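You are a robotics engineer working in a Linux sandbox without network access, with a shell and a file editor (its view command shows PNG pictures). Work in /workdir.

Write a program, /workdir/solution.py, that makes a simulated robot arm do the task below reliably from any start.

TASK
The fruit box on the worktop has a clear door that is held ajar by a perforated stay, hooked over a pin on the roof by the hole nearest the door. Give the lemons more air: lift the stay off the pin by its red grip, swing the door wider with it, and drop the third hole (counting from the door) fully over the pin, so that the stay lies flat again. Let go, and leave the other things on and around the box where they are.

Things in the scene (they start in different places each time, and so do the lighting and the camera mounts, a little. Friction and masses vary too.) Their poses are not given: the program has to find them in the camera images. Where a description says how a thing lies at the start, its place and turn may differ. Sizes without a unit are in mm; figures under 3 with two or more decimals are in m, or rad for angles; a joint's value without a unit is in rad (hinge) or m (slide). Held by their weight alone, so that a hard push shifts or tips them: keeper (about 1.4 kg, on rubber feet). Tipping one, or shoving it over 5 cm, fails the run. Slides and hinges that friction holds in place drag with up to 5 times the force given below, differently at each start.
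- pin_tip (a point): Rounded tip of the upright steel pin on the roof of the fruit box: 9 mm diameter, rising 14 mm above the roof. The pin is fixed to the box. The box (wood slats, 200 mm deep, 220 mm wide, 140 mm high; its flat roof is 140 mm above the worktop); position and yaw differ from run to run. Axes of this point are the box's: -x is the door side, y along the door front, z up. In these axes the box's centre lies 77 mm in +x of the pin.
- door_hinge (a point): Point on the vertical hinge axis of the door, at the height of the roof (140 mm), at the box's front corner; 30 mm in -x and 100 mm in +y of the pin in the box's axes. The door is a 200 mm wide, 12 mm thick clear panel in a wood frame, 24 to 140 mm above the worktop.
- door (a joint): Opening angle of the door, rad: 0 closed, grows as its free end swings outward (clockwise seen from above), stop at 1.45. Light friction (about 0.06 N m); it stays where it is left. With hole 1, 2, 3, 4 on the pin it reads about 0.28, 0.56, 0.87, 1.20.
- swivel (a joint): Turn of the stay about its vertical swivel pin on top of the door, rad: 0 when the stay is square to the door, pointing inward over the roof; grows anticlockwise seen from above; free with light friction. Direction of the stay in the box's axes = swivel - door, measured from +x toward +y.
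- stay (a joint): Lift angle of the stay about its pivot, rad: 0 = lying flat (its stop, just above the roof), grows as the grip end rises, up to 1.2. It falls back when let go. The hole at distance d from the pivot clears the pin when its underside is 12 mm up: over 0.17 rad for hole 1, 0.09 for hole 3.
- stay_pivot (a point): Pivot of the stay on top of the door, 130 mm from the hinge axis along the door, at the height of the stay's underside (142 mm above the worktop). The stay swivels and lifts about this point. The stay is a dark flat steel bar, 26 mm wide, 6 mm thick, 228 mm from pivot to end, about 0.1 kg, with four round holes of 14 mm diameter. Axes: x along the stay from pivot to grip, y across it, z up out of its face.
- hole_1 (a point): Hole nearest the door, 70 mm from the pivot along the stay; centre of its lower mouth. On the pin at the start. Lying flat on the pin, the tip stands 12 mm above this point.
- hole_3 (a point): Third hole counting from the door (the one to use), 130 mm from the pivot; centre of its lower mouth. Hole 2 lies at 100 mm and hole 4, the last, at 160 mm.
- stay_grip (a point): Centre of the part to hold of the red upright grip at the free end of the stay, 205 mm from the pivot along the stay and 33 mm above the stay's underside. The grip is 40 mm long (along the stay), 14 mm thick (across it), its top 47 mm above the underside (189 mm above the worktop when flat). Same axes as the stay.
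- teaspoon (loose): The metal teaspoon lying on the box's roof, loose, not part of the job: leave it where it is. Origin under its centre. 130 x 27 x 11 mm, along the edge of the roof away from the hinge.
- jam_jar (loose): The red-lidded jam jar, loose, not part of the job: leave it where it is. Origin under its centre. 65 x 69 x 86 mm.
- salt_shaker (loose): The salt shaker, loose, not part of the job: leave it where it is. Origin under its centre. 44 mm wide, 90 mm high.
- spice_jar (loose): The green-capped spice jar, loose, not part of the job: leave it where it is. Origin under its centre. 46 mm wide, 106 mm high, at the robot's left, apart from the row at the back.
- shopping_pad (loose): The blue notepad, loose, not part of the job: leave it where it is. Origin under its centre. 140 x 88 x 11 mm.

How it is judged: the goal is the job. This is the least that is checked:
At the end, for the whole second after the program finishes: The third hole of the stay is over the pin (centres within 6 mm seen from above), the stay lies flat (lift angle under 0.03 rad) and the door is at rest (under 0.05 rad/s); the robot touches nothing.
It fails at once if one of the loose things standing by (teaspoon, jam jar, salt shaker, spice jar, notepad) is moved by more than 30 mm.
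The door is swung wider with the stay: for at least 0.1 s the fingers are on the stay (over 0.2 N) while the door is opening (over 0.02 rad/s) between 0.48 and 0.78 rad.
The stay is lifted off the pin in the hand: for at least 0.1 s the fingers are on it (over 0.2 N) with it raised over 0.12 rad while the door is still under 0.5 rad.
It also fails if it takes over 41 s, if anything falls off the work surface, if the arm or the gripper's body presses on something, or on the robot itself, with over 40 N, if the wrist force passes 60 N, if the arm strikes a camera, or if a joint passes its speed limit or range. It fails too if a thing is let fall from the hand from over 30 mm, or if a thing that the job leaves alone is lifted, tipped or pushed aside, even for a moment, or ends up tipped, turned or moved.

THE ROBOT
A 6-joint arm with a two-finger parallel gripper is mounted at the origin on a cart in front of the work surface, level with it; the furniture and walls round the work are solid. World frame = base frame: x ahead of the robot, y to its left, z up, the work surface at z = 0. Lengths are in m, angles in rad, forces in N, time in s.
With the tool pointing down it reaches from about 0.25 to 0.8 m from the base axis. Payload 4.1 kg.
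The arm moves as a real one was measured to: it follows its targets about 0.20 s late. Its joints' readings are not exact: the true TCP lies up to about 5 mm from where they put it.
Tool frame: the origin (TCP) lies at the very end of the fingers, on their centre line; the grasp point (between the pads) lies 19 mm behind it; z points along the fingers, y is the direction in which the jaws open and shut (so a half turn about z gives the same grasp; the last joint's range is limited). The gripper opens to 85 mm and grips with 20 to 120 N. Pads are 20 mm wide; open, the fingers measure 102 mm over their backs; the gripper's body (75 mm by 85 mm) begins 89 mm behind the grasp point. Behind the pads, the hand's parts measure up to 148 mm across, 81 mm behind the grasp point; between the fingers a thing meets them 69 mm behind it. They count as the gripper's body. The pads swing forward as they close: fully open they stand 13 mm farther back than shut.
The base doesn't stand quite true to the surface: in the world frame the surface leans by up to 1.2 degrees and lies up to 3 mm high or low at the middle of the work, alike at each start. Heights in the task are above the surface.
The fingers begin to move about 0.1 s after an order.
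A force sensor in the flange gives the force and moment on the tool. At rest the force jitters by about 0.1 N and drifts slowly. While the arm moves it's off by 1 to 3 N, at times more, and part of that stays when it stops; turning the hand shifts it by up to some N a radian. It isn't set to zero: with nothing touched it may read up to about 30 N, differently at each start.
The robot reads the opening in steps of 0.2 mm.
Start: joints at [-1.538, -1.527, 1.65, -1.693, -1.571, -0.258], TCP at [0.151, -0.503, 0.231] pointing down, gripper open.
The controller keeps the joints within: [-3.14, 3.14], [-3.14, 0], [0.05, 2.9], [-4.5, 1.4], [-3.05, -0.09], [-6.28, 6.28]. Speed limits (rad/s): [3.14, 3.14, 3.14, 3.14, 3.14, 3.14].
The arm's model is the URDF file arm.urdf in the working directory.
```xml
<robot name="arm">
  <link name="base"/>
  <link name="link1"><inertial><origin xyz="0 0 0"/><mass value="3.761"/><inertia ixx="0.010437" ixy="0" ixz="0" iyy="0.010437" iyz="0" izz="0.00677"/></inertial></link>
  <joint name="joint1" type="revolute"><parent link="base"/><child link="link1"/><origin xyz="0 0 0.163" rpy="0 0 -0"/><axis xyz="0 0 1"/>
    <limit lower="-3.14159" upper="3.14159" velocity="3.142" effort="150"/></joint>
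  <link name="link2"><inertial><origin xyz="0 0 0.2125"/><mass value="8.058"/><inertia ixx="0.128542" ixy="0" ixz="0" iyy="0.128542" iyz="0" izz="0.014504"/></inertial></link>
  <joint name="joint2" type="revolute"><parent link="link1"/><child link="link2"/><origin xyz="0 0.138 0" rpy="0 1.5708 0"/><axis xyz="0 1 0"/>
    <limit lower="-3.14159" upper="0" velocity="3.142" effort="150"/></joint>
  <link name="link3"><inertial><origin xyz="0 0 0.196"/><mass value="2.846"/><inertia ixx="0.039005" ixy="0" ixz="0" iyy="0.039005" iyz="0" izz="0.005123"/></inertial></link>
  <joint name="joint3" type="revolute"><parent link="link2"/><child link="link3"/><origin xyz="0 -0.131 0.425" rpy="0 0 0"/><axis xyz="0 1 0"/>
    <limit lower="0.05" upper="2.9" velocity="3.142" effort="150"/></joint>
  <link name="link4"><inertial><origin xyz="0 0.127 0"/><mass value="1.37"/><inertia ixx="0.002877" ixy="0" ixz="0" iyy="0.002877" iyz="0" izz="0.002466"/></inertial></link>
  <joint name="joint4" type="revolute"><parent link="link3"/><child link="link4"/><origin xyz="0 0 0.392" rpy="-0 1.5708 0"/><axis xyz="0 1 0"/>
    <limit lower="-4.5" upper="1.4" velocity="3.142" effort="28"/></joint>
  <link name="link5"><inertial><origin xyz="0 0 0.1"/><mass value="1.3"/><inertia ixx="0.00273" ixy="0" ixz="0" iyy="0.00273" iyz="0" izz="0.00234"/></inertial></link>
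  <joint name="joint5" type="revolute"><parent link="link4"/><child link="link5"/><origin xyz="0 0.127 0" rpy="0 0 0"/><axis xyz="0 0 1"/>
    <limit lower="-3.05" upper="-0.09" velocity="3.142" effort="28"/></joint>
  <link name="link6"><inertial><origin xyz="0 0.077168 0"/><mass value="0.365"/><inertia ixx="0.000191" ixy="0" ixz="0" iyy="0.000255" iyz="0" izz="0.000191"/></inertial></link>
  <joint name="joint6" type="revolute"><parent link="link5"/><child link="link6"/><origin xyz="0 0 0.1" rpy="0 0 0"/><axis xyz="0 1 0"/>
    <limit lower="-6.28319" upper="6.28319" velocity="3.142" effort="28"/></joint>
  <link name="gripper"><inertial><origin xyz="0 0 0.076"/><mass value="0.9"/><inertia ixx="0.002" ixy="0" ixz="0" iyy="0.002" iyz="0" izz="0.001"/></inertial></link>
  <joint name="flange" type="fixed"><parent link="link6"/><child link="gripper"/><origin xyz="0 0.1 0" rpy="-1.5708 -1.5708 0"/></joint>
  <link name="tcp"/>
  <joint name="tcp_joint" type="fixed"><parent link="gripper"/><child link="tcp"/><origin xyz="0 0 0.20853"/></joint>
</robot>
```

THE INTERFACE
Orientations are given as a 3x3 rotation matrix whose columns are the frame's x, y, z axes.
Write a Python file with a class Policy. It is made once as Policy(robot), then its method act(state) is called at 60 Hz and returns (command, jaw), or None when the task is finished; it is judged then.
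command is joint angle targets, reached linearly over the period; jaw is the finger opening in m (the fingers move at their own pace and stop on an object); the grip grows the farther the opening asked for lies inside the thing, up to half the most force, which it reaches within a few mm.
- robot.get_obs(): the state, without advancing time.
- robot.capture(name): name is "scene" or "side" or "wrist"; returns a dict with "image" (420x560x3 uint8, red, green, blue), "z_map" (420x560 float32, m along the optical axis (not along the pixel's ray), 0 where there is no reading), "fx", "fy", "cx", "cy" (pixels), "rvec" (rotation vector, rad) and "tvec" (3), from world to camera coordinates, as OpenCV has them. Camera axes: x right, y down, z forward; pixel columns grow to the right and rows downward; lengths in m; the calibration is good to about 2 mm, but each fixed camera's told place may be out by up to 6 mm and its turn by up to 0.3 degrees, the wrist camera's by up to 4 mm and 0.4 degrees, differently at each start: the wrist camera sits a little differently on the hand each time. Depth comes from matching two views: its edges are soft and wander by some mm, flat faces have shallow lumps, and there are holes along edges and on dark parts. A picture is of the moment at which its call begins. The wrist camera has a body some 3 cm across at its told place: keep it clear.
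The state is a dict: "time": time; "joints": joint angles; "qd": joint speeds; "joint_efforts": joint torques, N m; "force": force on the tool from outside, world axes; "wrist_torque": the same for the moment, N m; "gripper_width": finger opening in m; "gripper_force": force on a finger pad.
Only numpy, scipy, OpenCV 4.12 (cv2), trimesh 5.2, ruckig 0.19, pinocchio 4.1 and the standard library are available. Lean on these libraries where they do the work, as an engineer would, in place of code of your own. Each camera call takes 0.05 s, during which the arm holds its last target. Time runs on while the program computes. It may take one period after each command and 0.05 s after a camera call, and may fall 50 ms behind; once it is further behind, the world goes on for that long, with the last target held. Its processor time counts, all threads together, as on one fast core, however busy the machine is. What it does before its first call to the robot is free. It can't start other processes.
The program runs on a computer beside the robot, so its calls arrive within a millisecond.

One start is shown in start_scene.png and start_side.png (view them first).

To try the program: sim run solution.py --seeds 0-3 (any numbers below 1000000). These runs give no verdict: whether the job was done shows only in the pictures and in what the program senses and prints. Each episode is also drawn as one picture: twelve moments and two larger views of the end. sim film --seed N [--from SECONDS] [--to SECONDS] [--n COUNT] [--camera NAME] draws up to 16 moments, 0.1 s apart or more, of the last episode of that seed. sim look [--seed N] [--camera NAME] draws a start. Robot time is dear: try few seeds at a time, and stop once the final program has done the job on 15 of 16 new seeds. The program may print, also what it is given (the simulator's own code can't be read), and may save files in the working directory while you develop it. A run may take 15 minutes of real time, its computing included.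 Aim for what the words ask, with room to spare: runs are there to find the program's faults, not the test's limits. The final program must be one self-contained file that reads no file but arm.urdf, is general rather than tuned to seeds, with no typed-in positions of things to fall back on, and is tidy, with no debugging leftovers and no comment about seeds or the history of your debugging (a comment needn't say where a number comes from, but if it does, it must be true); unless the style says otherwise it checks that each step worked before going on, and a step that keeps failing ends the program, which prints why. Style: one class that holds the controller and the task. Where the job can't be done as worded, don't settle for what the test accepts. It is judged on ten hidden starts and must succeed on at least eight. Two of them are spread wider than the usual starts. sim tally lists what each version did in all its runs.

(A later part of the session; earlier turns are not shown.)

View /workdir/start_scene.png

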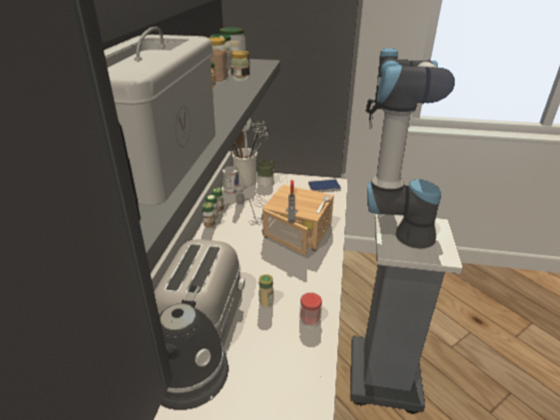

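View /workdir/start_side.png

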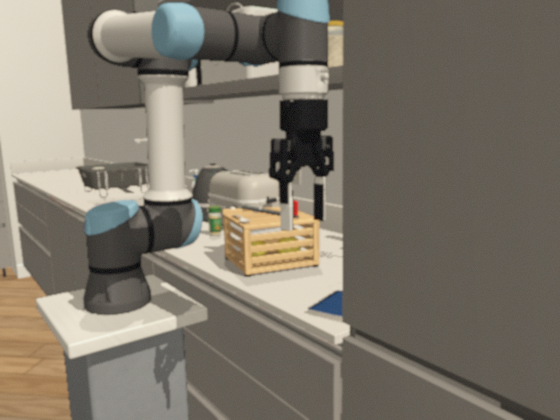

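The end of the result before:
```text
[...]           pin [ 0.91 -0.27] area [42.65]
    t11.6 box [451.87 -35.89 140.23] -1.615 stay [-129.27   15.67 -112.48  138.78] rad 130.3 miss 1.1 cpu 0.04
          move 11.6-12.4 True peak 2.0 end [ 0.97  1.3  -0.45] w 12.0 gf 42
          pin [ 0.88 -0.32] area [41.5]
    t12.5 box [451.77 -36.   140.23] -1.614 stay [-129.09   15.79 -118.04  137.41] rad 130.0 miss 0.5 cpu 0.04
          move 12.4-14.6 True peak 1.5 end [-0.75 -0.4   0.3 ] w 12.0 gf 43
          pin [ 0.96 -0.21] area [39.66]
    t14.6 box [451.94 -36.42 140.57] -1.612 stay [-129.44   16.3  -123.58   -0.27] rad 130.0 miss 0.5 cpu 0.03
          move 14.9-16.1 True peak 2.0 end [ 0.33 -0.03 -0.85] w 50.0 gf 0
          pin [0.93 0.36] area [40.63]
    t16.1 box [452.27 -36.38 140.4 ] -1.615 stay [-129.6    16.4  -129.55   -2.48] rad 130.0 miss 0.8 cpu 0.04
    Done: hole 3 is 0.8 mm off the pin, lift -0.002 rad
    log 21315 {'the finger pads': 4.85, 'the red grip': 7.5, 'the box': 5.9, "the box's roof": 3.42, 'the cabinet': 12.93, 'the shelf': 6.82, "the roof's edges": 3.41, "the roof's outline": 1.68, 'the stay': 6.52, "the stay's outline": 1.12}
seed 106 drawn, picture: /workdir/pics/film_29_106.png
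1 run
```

```bash
cd /workdir; awk 'length>100' solution.py; sed -n '1,75p;125,165p;205,420p' solution.py; python3 dev/kin.py | grep -c Giving; sim run solution.py --seeds 200-207
```

```text
"""Move the fruit box's door stay from its first hole to its third.

The scene camera finds the box roughly. The known shapes of roof, pin and stay are then
fitted to the wrist camera's depth. The hand holds the red grip with its camera toward the
door, and moves as one body with the stay along the path that the hinges allow. It leans
along the stay by as much as the wrist needs to keep clear of the shelf above the worktop.

The box frame has its origin at the foot of the pin, z square to the roof. A "stay" is the
array (pivot x, pivot y, heading, lift) in that frame. Units are m, rad, N and s.
"""
import cv2
import numpy as np
import pinocchio as pin
import ruckig
from scipy import ndimage
from scipy.interpolate import CubicSpline
from scipy.optimize import brentq, least_squares
from scipy.spatial import KDTree


class Policy:
    # Box and door
    ROOF_HEIGHT = 0.140
    ROOF_CENTRE = np.array([0.077, 0.0])
    ROOF_HALF_SIZE = np.array([0.100, 0.110])
    PIN_HEIGHT = 0.014
    PIN_RADIUS = 0.0045
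    HINGE = np.array([-0.030, 0.100])
    HINGE_TO_PIVOT = 0.130
    DOOR_STOP = 1.45

    # Stay
    PIVOT_HEIGHT = 0.002
    STAY_HALF_WIDTH = 0.013
    STAY_THICKNESS = 0.006
    HOLES = np.array([0.070, 0.100, 0.130, 0.160])
    START_HOLE, GOAL_HOLE = HOLES[0], HOLES[2]
    HOLE_RADIUS = 0.007
    GRIP = np.array([0.205, 0.0, 0.033])
    GRIP_THICKNESS = 0.014

    # Hand
    GRASP_DEPTH = 0.019
    PAD_HALF_WIDTH = 0.010
    JAW_WIDE, JAW_CLEAR, JAW_HOLD = 0.085, 0.050, 0.011
    WRIST_RADIUS = 0.060        # of a ball round each wrist joint
    LEANS = sorted(np.linspace(-0.4, 0.7, 12), key=lambda lean: abs(lean - 0.11))   # doorward

    # Motion
    FAST, SLOW, CREEP = 1.3, 0.35, 0.12     # speed of the fastest joint
    PIN_CLEARANCE = 0.006       # between the pin's tip and the carried stay
    WRIST_CLEARANCE = 0.015     # from the shelf and the tall cabinet
    TIME_LIMIT = 41.0
    ATTEMPT_TIME = 17.0

    def __init__(self, robot):
        self.robot = robot
        self.model = pin.buildModelFromUrdf("arm.urdf")
        self.data = self.model.createData()
        self.tcp = self.model.getFrameId("tcp")
        self.state = robot.get_obs()
        self.target = np.array(self.state["joints"])
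        self.jaw = self.JAW_WIDE
        self.camera_error = np.zeros(3)     # of the wrist camera's told place, tool axes
        self.box = None                     # pose of the box frame
        self.pin_offset = np.zeros(2)       # of the pin from where the roof's outline puts it
        self.shelf = None                   # (x, z) of the shelf's lower front edge
        self.cabinet = None                 # y of the tall cabinet's side
        self.stay = None
        self.lean = None
        self.hold = None                    # pose of the hand on the stay while it is held
        self.task = self._run()

    def act(self, state):
        self.state = state
        yaws = [self._yaw(start), self._yaw(view) % (2 * np.pi)]
        poses = []
        for share in (0.1, 0.35, 0.6):
            bearing, yaw = (np.interp(share, [0, 1], ends) for ends in (bearings, yaws))
            place = [0.37 * np.cos(bearing), 0.37 * np.sin(bearing), view.translation[2]]
            poses.append(self._pose(place, yaw + np.pi, np.pi))
        # The hand's half turn shifts the force reading, hence the wider limit.
        yield from self._travel(poses + [view], self.FAST, max_force=32.0)

    def _choose_lean(self):
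        """Take the most upright hand that keeps clear of the furniture through the whole job."""
        stays = [self.stay, *self._swing_path()[::2], self._stay_over_pin(self.GOAL_HOLE)]
        gaps = []
        for lean in self.LEANS:
            poses = [self._hand_on(stay, lean) for stay in stays]
            poses.append(self._hand_on(self.stay, lean, away=1.0))
            gaps.append(min(min(self._wrist_gaps(pose)) for pose in poses))
            if gaps[-1] >= self.WRIST_CLEARANCE:
                break
        if max(gaps) < 0:
            raise RuntimeError("the shelf and cabinet leave the wrist no room over the box")
        self.lean = self.LEANS[np.argmax(gaps)]

    def _grasp(self):
        """Take a close look from in front of the grip, then close the fingers on it."""
        self.jaw = self.JAW_CLEAR
        start, end = self._hand(self.target), self._hand_on(self.stay, self.lean, away=1.0)
        way = [self._off_shelf(pin.SE3.Interpolate(start, end, share))
               for share in (0.2, 0.4, 0.6, 0.8)]
        yield from self._travel(way + [end], self.FAST)
        yield from self._retry(self._survey)
        yield from self._travel([self._hand_on(self.stay, self.lean, away)
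                                 for away in (0.5, 0.0)], self.SLOW)
        self.jaw = self.JAW_HOLD
        gripped = yield from self._wait(1.5, until=self._holding)
        if not gripped:
            self.jaw = self.JAW_CLEAR
            yield from self._wait(0.6)
            raise RuntimeError("the fingers did not close on the grip")
        yield from self._wait(0.2)
        self._note_hold()
            1.5, until=lambda: self.state["gripper_width"] > self.JAW_CLEAR - 0.005)
        if not opened:
            raise RuntimeError("the fingers did not open")
        for away in (1.0, 0.7, 0.4):
            pose = self._hand_on(self.stay, self.lean, away)
            if min(self._wrist_gaps(pose)) >= self.WRIST_CLEARANCE:
                yield from self._travel([pose], self.SLOW)
                return
        yield from self._wait(0.3)

    def _check_result(self):
        self._survey()
        found = f"hole 3 is {self._miss() * 1000:.1f} mm off the pin, lift {self.stay[3]:.3f} rad"
        if self._miss() > 0.004 or self.stay[3] > 0.02:
            raise RuntimeError(found)
        print(f"Done: {found}")

    def _holding(self):
        return (abs(self.state["gripper_width"] - self.GRIP_THICKNESS) < 0.005
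                and self.state["gripper_force"] > 5.0)

    # ---- Geometry of the door and stay ----

    @staticmethod
    def _pose(place, yaw=0.0, pitch=0.0):
        return pin.SE3(pin.rpy.rpyToMatrix(0.0, pitch, yaw), np.array(place, float))

    @staticmethod
    def _yaw(pose):
        return np.arctan2(pose.rotation[1, 0], pose.rotation[0, 0])

    @staticmethod
    def _seen_from(pose, points):
        return (points - pose.translation) @ pose.rotation

    def _stay_pose(self, stay):
        x, y, heading, lift = stay
        return self.box * self._pose([x, y, self.PIVOT_HEIGHT], heading, -lift)

    def _stay_over_pin(self, distance, lift=0.0):
        """The stay that points at the pin with its pivot this far from it.

        The pivot keeps its measured distance from the hinge, so that a measuring error
        does not make the hand drag the box.
        """
        arm = self.HINGE_TO_PIVOT if self.stay is None else np.hypot(*(self.stay[:2] - self.HINGE))

        def pivot(door):
            return self.HINGE - arm * np.array([np.sin(door), np.cos(door)])

        x, y = pivot(brentq(lambda door: np.hypot(*pivot(door)) - distance, 0, self.DOOR_STOP))
        return np.array([x, y, np.arctan2(-y, -x), lift])

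    def _carry_lift(self, distance):
        rise = self.PIN_HEIGHT + self.PIN_CLEARANCE - self.PIVOT_HEIGHT
        return np.arctan2(rise, distance)

    def _swing_path(self):
        """Lifted stays from here to the goal hole, each with its centre line above the pin."""
        distances = np.linspace(np.hypot(*self.stay[:2]), self.GOAL_HOLE, 9)
        return [self._stay_over_pin(d, self._carry_lift(d)) for d in distances]

    def _hand_on(self, stay, lean, away=0.0):
        """Hand pose on the grip (away = 0) or standing off it on the side it leans to (1)."""
        offset = away * np.array([-np.clip(0.2 * lean, -0.055, 0.055), 0.0,
                                  max(0.050 - 0.07 * abs(lean), 0.025)])
        grasp = self._pose(self.GRIP + offset, pitch=np.pi - lean)
        return self._stay_pose(stay) * grasp * self._pose([0.0, 0.0, self.GRASP_DEPTH])

    def _note_hold(self):
        self.hold = self._stay_pose(self.stay).actInv(self._hand(self.target))

    def _held_stay(self):
        """Where the hand puts the stay, if it has not slipped."""
        pose = self.box.actInv(self._hand(self.target) * self.hold.inverse())
        return np.array([*pose.translation[:2], self._yaw(pose), np.arcsin(pose.rotation[2, 0])])

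    def _miss(self):
        """Distance from the pin to where the goal hole lies with the stay laid flat."""
        x, y, heading, _ = self.stay
        return np.hypot(x + self.GOAL_HOLE * np.cos(heading), y + self.GOAL_HOLE * np.sin(heading))

    # ---- Perception ----

    def _capture(self, name):
        """Return the image, each pixel's world point (NaN without depth) and the camera's place."""
        shot = self.robot.capture(name)
        depth = np.where(shot["z_map"] > 0, shot["z_map"], np.nan)
        row, column = np.indices(depth.shape)
        points = np.dstack([(column - shot["cx"]) / shot["fx"] * depth,
                            (row - shot["cy"]) / shot["fy"] * depth, depth])
        rotation = cv2.Rodrigues(np.asarray(shot["rvec"]))[0]
        eye = -rotation.T @ shot["tvec"]
        if name == "wrist":
            eye = eye - self._hand(self.state["joints"]).rotation @ self.camera_error
        return shot["image"], points @ rotation + eye, eye

    @staticmethod
    def _need(mask, count, what):
        if np.count_nonzero(mask) < count:
            raise RuntimeError(f"cannot see {what}")
        return mask

    @staticmethod
    def _largest_blob(mask):
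        labels, count = ndimage.label(mask, np.ones((3, 3)))
        return labels == 1 + np.argmax(np.bincount(labels.ravel())[1:]) if count else mask

    @staticmethod
    def _morph(mask, operation, size):
        disc = cv2.getStructuringElement(cv2.MORPH_ELLIPSE, (size, size))
        return cv2.morphologyEx(mask.astype(np.uint8), operation, disc) > 0

    def _calibrate_camera(self):
        """Find the wrist camera's offset across the tool from where it sees the open pads."""
        _, points, _ = self._capture("wrist")
        points = self._seen_from(self._hand(self.state["joints"]), points)
        x, y, _ = points[(points[..., 2] > -0.045) & (points[..., 2] < -0.022)].T
        faces = []
        for side in (1, -1):
            inner = (abs(x) < 0.005) & (abs(side * y - self.JAW_WIDE / 2) < 0.008)
            inner_y = np.median(y[self._need(inner, 20, "the finger pads")])
            front = ((abs(x - self.PAD_HALF_WIDTH) < 0.010)
                     & (abs(side * (y - inner_y) - 0.004) < 0.002))
            front_x = np.median(x[self._need(front, 20, "the finger pads")])
            faces.append([front_x - self.PAD_HALF_WIDTH, inner_y, 0.0])
        self.camera_error = np.mean(faces, axis=0)

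    def _spot_box(self):
        """Place the box roughly, from the scene camera's view of the red grip and the roof."""
        image, points, _ = self._capture("scene")
        height = points[..., 2] - self.ROOF_HEIGHT
        red, green, blue = np.moveaxis(image.astype(int), -1, 0)
        is_red = (red > 1.8 * np.maximum(green, blue) + 10) & (height > -0.01) & (height < 0.065)
        spots = points[self._need(is_red, 4, "the red grip")][:, :2]
        roof_level = KDTree(points[abs(height) < 0.015][:, :2])
        support = roof_level.query_ball_point(spots, 0.12, return_length=True)
        grip = np.median(spots[support >= 0.6 * support.max()], axis=0)
        self.stay = self._stay_over_pin(self.START_HOLE)
        self._outline_box(points, grip)
        # From so far off the roof's outline is ragged: the grip gives the better position.
        shift = grip - self._stay_pose(self.stay).act(self.GRIP)[:2]
        self.box = self._pose([*shift, 0.0]) * self.box

    def _spot_furniture(self):
        """Find the side of the tall cabinet and the lower front edge of the shelf."""
        _, points, _ = self._capture("scene")
        x, y, z = np.moveaxis(points, -1, 0)
        at_wrist_height = (x > 0.35) & (z > 0.38) & (z < 0.7)
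        self.cabinet = np.median(y[self._need(at_wrist_height & (y < -0.3), 500, "the cabinet")])
        x, _, z = points[self._need(at_wrist_height & (abs(y) < 0.3), 500, "the shelf")].T
        front = np.percentile(x, 3)
        self.shelf = np.array([front, np.percentile(z[abs(x - front) < 0.015], 2)])

    def _find_box(self):
        """Find the box afresh in the wrist camera's view from above, and measure it."""
        _, points, _ = self._capture("wrist")
        self._outline_box(points, self._stay_pose(self.stay).act(self.GRIP)[:2])
        self._survey()

    def _outline_box(self, points, grip):
        """Set the box on the rectangle at roof height, turned to suit the grip's place."""
        reach, cell = 0.27, 0.002
        height = points[..., 2] - self.ROOF_HEIGHT
        near = (np.linalg.norm(points[..., :2] - grip, axis=-1) < reach) & (abs(height) < 0.03)
        level = np.median(height[self._need(near, 300, "the box")])
        cells = (points[near & (abs(height - level) < 0.015)][:, :2] - grip + reach) / cell
        plan = np.zeros((round(2 * reach / cell) + 1,) * 2, bool)
        plan[tuple(np.rint(cells).astype(int).T)] = True
        plan = ndimage.binary_fill_holes(self._morph(plan, cv2.MORPH_DILATE, 5))
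        roof = self._largest_blob(self._morph(plan, cv2.MORPH_OPEN, 31))
        roof = np.argwhere(self._need(roof, 3000, "the box's roof"))
        centre, _, angle = cv2.minAreaRect(roof.astype(np.float32))
        centre = np.array(centre) * cell + grip - reach

        grip_on_box = self._pose([*self.stay[:2], 0.0], self.stay[2]).act(self.GRIP)
        boxes = [self._pose([*centre, self.ROOF_HEIGHT + level], np.radians(angle + turn))
                 * self._pose([*-self.ROOF_CENTRE, 0.0]) for turn in (0, 90, 180, 270)]
        self.box = min(boxes, key=lambda box: np.linalg.norm(box.act(grip_on_box)[:2] - grip))

    def _survey(self):
        """Measure box and stay in one wrist picture, starting from their last known poses."""
        _, points, eye = self._capture("wrist")
        self._fit_roof(points)
        self._fit_pin(points)
        self._fit_stay(points, eye)

    def _track_stay(self):
        """Measure only the stay, for views that cut off the pin and the roof's front edge."""
        _, points, eye = self._capture("wrist")
        self._fit_stay(points, eye)

    def _outside_roof(self, points):
        """Signed distance of box-frame points from the roof's outline."""
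        return np.max(abs(points[..., :2] - self.ROOF_CENTRE) - self.ROOF_HALF_SIZE, axis=-1)

    def _fit_roof(self, points):
        """Move the box frame onto the roof's plane, then onto its outline."""
        sample = self._seen_from(self.box, points[::4, ::4])
        on_roof = (self._outside_roof(sample) < -0.005) & (abs(sample[..., 2]) < 0.025)
        sample = sample[self._need(on_roof, 300, "the box's roof")]
        terms = np.column_stack([sample[:, :2], np.ones(len(sample))])
        plane = np.array([0.0, 0.0, np.median(sample[:, 2])])
        for band in (0.004, 0.002, 0.0015):
            inside = abs(terms @ plane - sample[:, 2]) < band
            plane = np.linalg.lstsq(terms[inside], sample[inside, 2])[0]
        box = self.box * pin.SE3(pin.rpy.rpyToMatrix(plane[1], -plane[0], 0.0),
                                 np.array([0.0, 0.0, plane[2]]))

        local = self._seen_from(box, points)
        level = (abs(local[..., 2]) < 0.004) & (self._outside_roof(local) < 0.05)
        roof = self._morph(self._morph(level, cv2.MORPH_CLOSE, 5), cv2.MORPH_OPEN, 25)
        hidden = ndimage.maximum_filter(local[..., 2] > 0.004, 11)
        rim = level & roof & ~ndimage.minimum_filter(roof, 3) & ~hidden
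        rim = local[self._need(rim, 150, "the roof's edges")]

3
seed 200: ran (17.25 s)
  peaks (forces smoothed over 0.04 s; joint_speed as a share of its limit): {'wrist_N': 4.26, 'joint_speed': 0.41}
  printed:
    Done: hole 3 is 0.6 mm off the pin, lift -0.003 rad
seed 201: ran (15.67 s, 0.05 s of it while the program computed)
  peaks (forces smoothed over 0.04 s; joint_speed as a share of its limit): {'wrist_N': 1.9, 'joint_speed': 0.42}
  printed:
    Done: hole 3 is 0.6 mm off the pin, lift -0.001 rad
seed 202: ran (17.2 s)
  peaks (forces smoothed over 0.04 s; joint_speed as a share of its limit): {'wrist_N': 2.83, 'joint_speed': 0.42}
  printed:
    Done: hole 3 is 0.3 mm off the pin, lift -0.003 rad
seed 203: ran (15.6 s)
  peaks (forces smoothed over 0.04 s; joint_speed as a share of its limit): {'wrist_N': 2.03, 'joint_speed': 0.42}
  printed:
    Done: hole 3 is 0.4 mm off the pin, lift -0.003 rad
seed 204: ran (17.32 s)
  peaks (forces smoothed over 0.04 s; joint_speed as a share of its limit): {'wrist_N': 4.11, 'joint_speed': 0.42}
  printed:
    Done: hole 3 is 0.3 mm off the pin, lift -0.004 rad
seed 205: ran (16.02 s)
  peaks (forces smoothed over 0.04 s; joint_speed as a share of its limit): {'wrist_N': 2.04, 'joint_speed': 0.42}
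  printed:
    Done: hole 3 is 1.0 mm off the pin, lift -0.001 rad
seed 206: ran (16.05 s)
  peaks (forces smoothed over 0.04 s; joint_speed as a share of its limit): {'wrist_N': 2.88, 'joint_speed': 0.42}
  printed:
    Done: hole 3 is 0.5 mm off the pin, lift -0.003 rad
seed 207: ran (15.67 s)
  peaks (forces smoothed over 0.04 s; joint_speed as a share of its limit): {'wrist_N': 1.83, 'joint_speed': 0.41}
  printed:
    Done: hole 3 is 0.9 mm off the pin, lift -0.001 rad
seed 200 drawn, picture: /workdir/pics/film_37_200.png
seed 201 drawn, picture: /workdir/pics/film_37_201.png
seed 202 drawn, picture: /workdir/pics/film_37_202.png
seed 203 drawn, picture: /workdir/pics/film_37_203.png
seed 204 drawn, picture: /workdir/pics/film_37_204.png
seed 205 drawn, picture: /workdir/pics/film_37_205.png
seed 206 drawn, picture: /workdir/pics/film_37_206.png
seed 207 drawn, picture: /workdir/pics/film_37_207.png
8 run
```

```bash
cd /workdir; sim run solution.py --seeds 208-215; sim tally; python3 - <<'E'
import cv2,glob,numpy as np
T=[];U=[]
for s in range(200,216):
    im=cv2.imread(glob.glob(f'pics/film_*_{s}.png')[-1])
    t=im[675:1065,100:520].copy();cv2.putText(t,str(s),(5,25),0,.8,(255,0,255),2);T.append(t)
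    U.append(cv2.resize(np.hstack([im[70:185,110:200],im[520:635,1010:1100]]),None,fx=2.6,fy=2.6,interpolation=cv2.INTER_CUBIC))
for n,A in(('v',T),('v2',U)):cv2.imwrite(f'dev/{n}.png',np.vstack([np.hstack(A[i:i+4]) for i in range(0,16,4)]))
E
```

View /workdir/dev/v.png

View /workdir/dev/v2.png

```text
seed 208: ran (16.47 s)
  peaks (forces smoothed over 0.04 s; joint_speed as a share of its limit): {'wrist_N': 4.24, 'joint_speed': 0.42}
  printed:
    Done: hole 3 is 0.8 mm off the pin, lift -0.003 rad
seed 209: ran (17.57 s)
  peaks (forces smoothed over 0.04 s; joint_speed as a share of its limit): {'wrist_N': 3.5, 'joint_speed': 0.43}
  printed:
    Done: hole 3 is 0.3 mm off the pin, lift -0.002 rad
seed 210: ran (16.18 s)
  peaks (forces smoothed over 0.04 s; joint_speed as a share of its limit): {'wrist_N': 2.76, 'joint_speed': 0.42}
  printed:
    Done: hole 3 is 1.0 mm off the pin, lift -0.003 rad
seed 211: ran (16.43 s)
  peaks (forces smoothed over 0.04 s; joint_speed as a share of its limit): {'wrist_N': 2.85, 'joint_speed': 0.42}
  printed:
    Done: hole 3 is 0.8 mm off the pin, lift -0.002 rad
seed 212: ran (16.38 s)
  peaks (forces smoothed over 0.04 s; joint_speed as a share of its limit): {'wrist_N': 3.57, 'joint_speed': 0.41}
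  printed:
    Done: hole 3 is 0.5 mm off the pin, lift -0.002 rad
seed 213: ran (16.15 s)
  peaks (forces smoothed over 0.04 s; joint_speed as a share of its limit): {'wrist_N': 2.77, 'joint_speed': 0.42}
  printed:
    Done: hole 3 is 1.1 mm off the pin, lift -0.003 rad
seed 214: ran (15.1 s)
  peaks (forces smoothed over 0.04 s; joint_speed as a share of its limit): {'wrist_N': 1.66, 'joint_speed': 0.42}
  printed:
    Done: hole 3 is 0.3 mm off the pin, lift -0.003 rad
seed 215: ran (17.27 s)
  peaks (forces smoothed over 0.04 s; joint_speed as a share of its limit): {'wrist_N': 3.11, 'joint_speed': 0.42}
  printed:
    Done: hole 3 is 0.5 mm off the pin, lift -0.003 rad
seed 208 drawn, picture: /workdir/pics/film_45_208.png
seed 209 drawn, picture: /workdir/pics/film_45_209.png
seed 210 drawn, picture: /workdir/pics/film_45_210.png
seed 211 drawn, picture: /workdir/pics/film_45_211.png
seed 212 drawn, picture: /workdir/pics/film_45_212.png
seed 213 drawn, picture: /workdir/pics/film_45_213.png
seed 214 drawn, picture: /workdir/pics/film_45_214.png
seed 215 drawn, picture: /workdir/pics/film_45_215.png
8 run
version 1, p0.py: 4 runs, on seeds 0-3; peak wrist force 0 N, highest fall 0 mm, largest shift of a thing to be left alone 0 mm
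version 2, p1.py: 4 runs, on seeds 0-3; peak wrist force 1 N, highest fall 0 mm, largest shift of a thing to be left alone 0 mm
version 3, dev_run.py: 2 runs, on seeds 0-1; peak wrist force 5 N, highest fall 0 mm, largest shift of a thing to be left alone 0 mm
version 4, dev_run.py: 4 runs, on seeds 0-3; peak wrist force 3 N, highest fall 0 mm, largest shift of a thing to be left alone 0 mm
version 5, dev_fault.py: 1 runs, on seeds 4; peak wrist force 16 N, highest fall 0 mm, largest shift of a thing to be left alone 0 mm
version 6, solution.py: 8 runs, on seeds 100-107; peak wrist force 3 N, highest fall 0 mm, largest shift of a thing to be left alone 0 mm
version 7, dev_run.py: 1 runs, on seeds 100; peak wrist force 2 N, highest fall 0 mm, largest shift of a thing to be left alone 0 mm
version 8, dev_run.py: 1 runs, on seeds 100; peak wrist force 2 N, highest fall 0 mm, largest shift of a thing to be left alone 0 mm
version 9, dev_fault.py: 2 runs, on seeds 0-1; peak wrist force 6 N, highest fall 0 mm, largest shift of a thing to be left alone 6 mm
version 10, dev_fault.py: 1 runs, on seeds 1; peak wrist force 3 N, highest fall 0 mm, largest shift of a thing to be left alone 0 mm
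version 11, dev_run.py: 1 runs, on seeds 106; peak wrist force 3 N, highest fall 0 mm, largest shift of a thing to be left alone 0 mm
version 12, solution.py as it stands: 16 runs, on seeds 200-215; peak wrist force 4 N, highest fall 0 mm, largest shift of a thing to be left alone 1 mm
```

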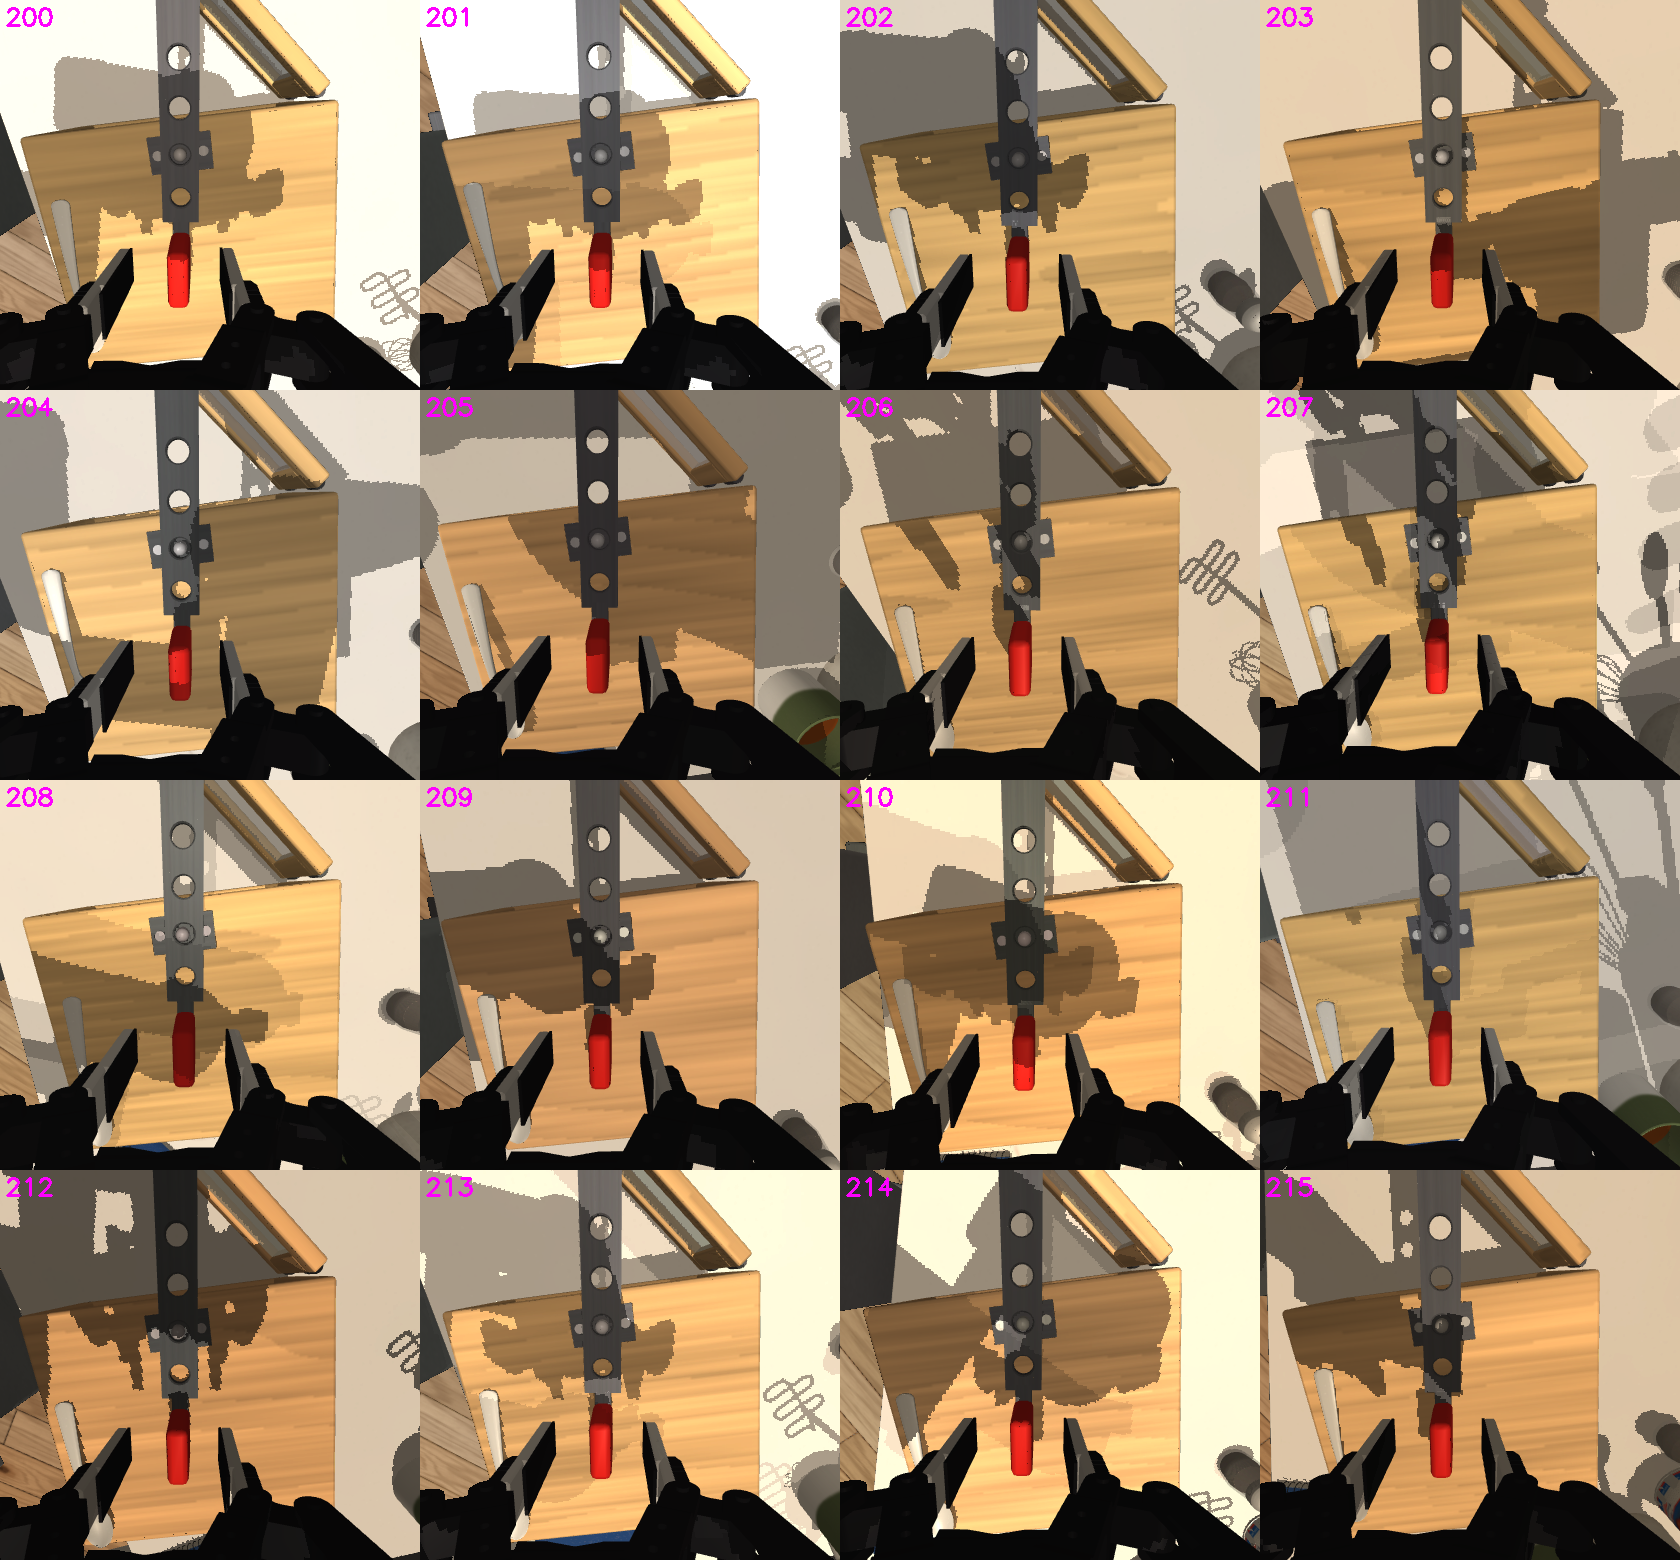

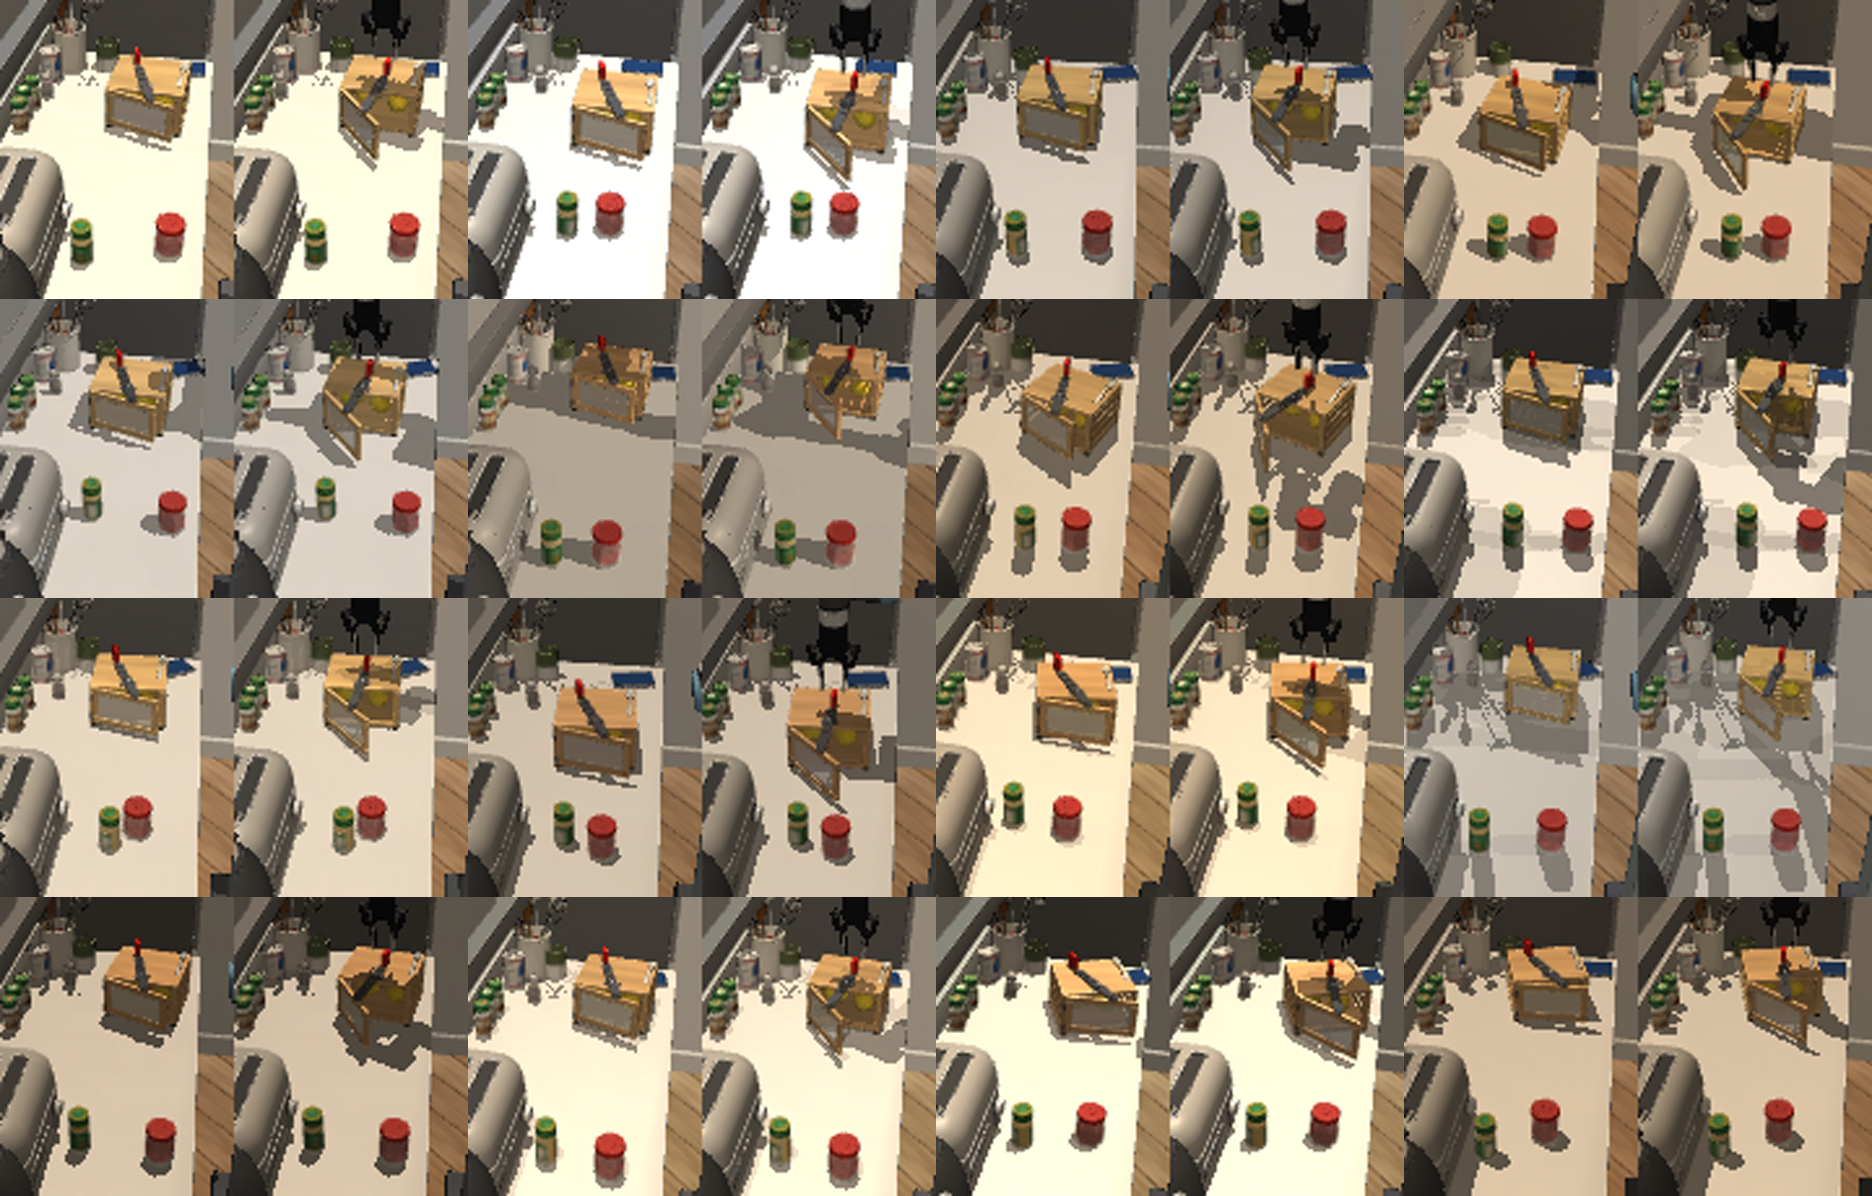

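```bash
cd /workdir; mv dev_run.py dev_fault.py dev/; rm -rf __pycache__; ls; grep -nE "seed|open\(|pickle" solution.py; sim tally | tail -1
```

```text
arm.urdf
dev
pics
solution.py
start_scene.png
start_side.png
version 12, solution.py as it stands: 16 runs, on seeds 200-215; peak wrist force 4 N, highest fall 0 mm, largest shift of a thing to be left alone 1 mm
```

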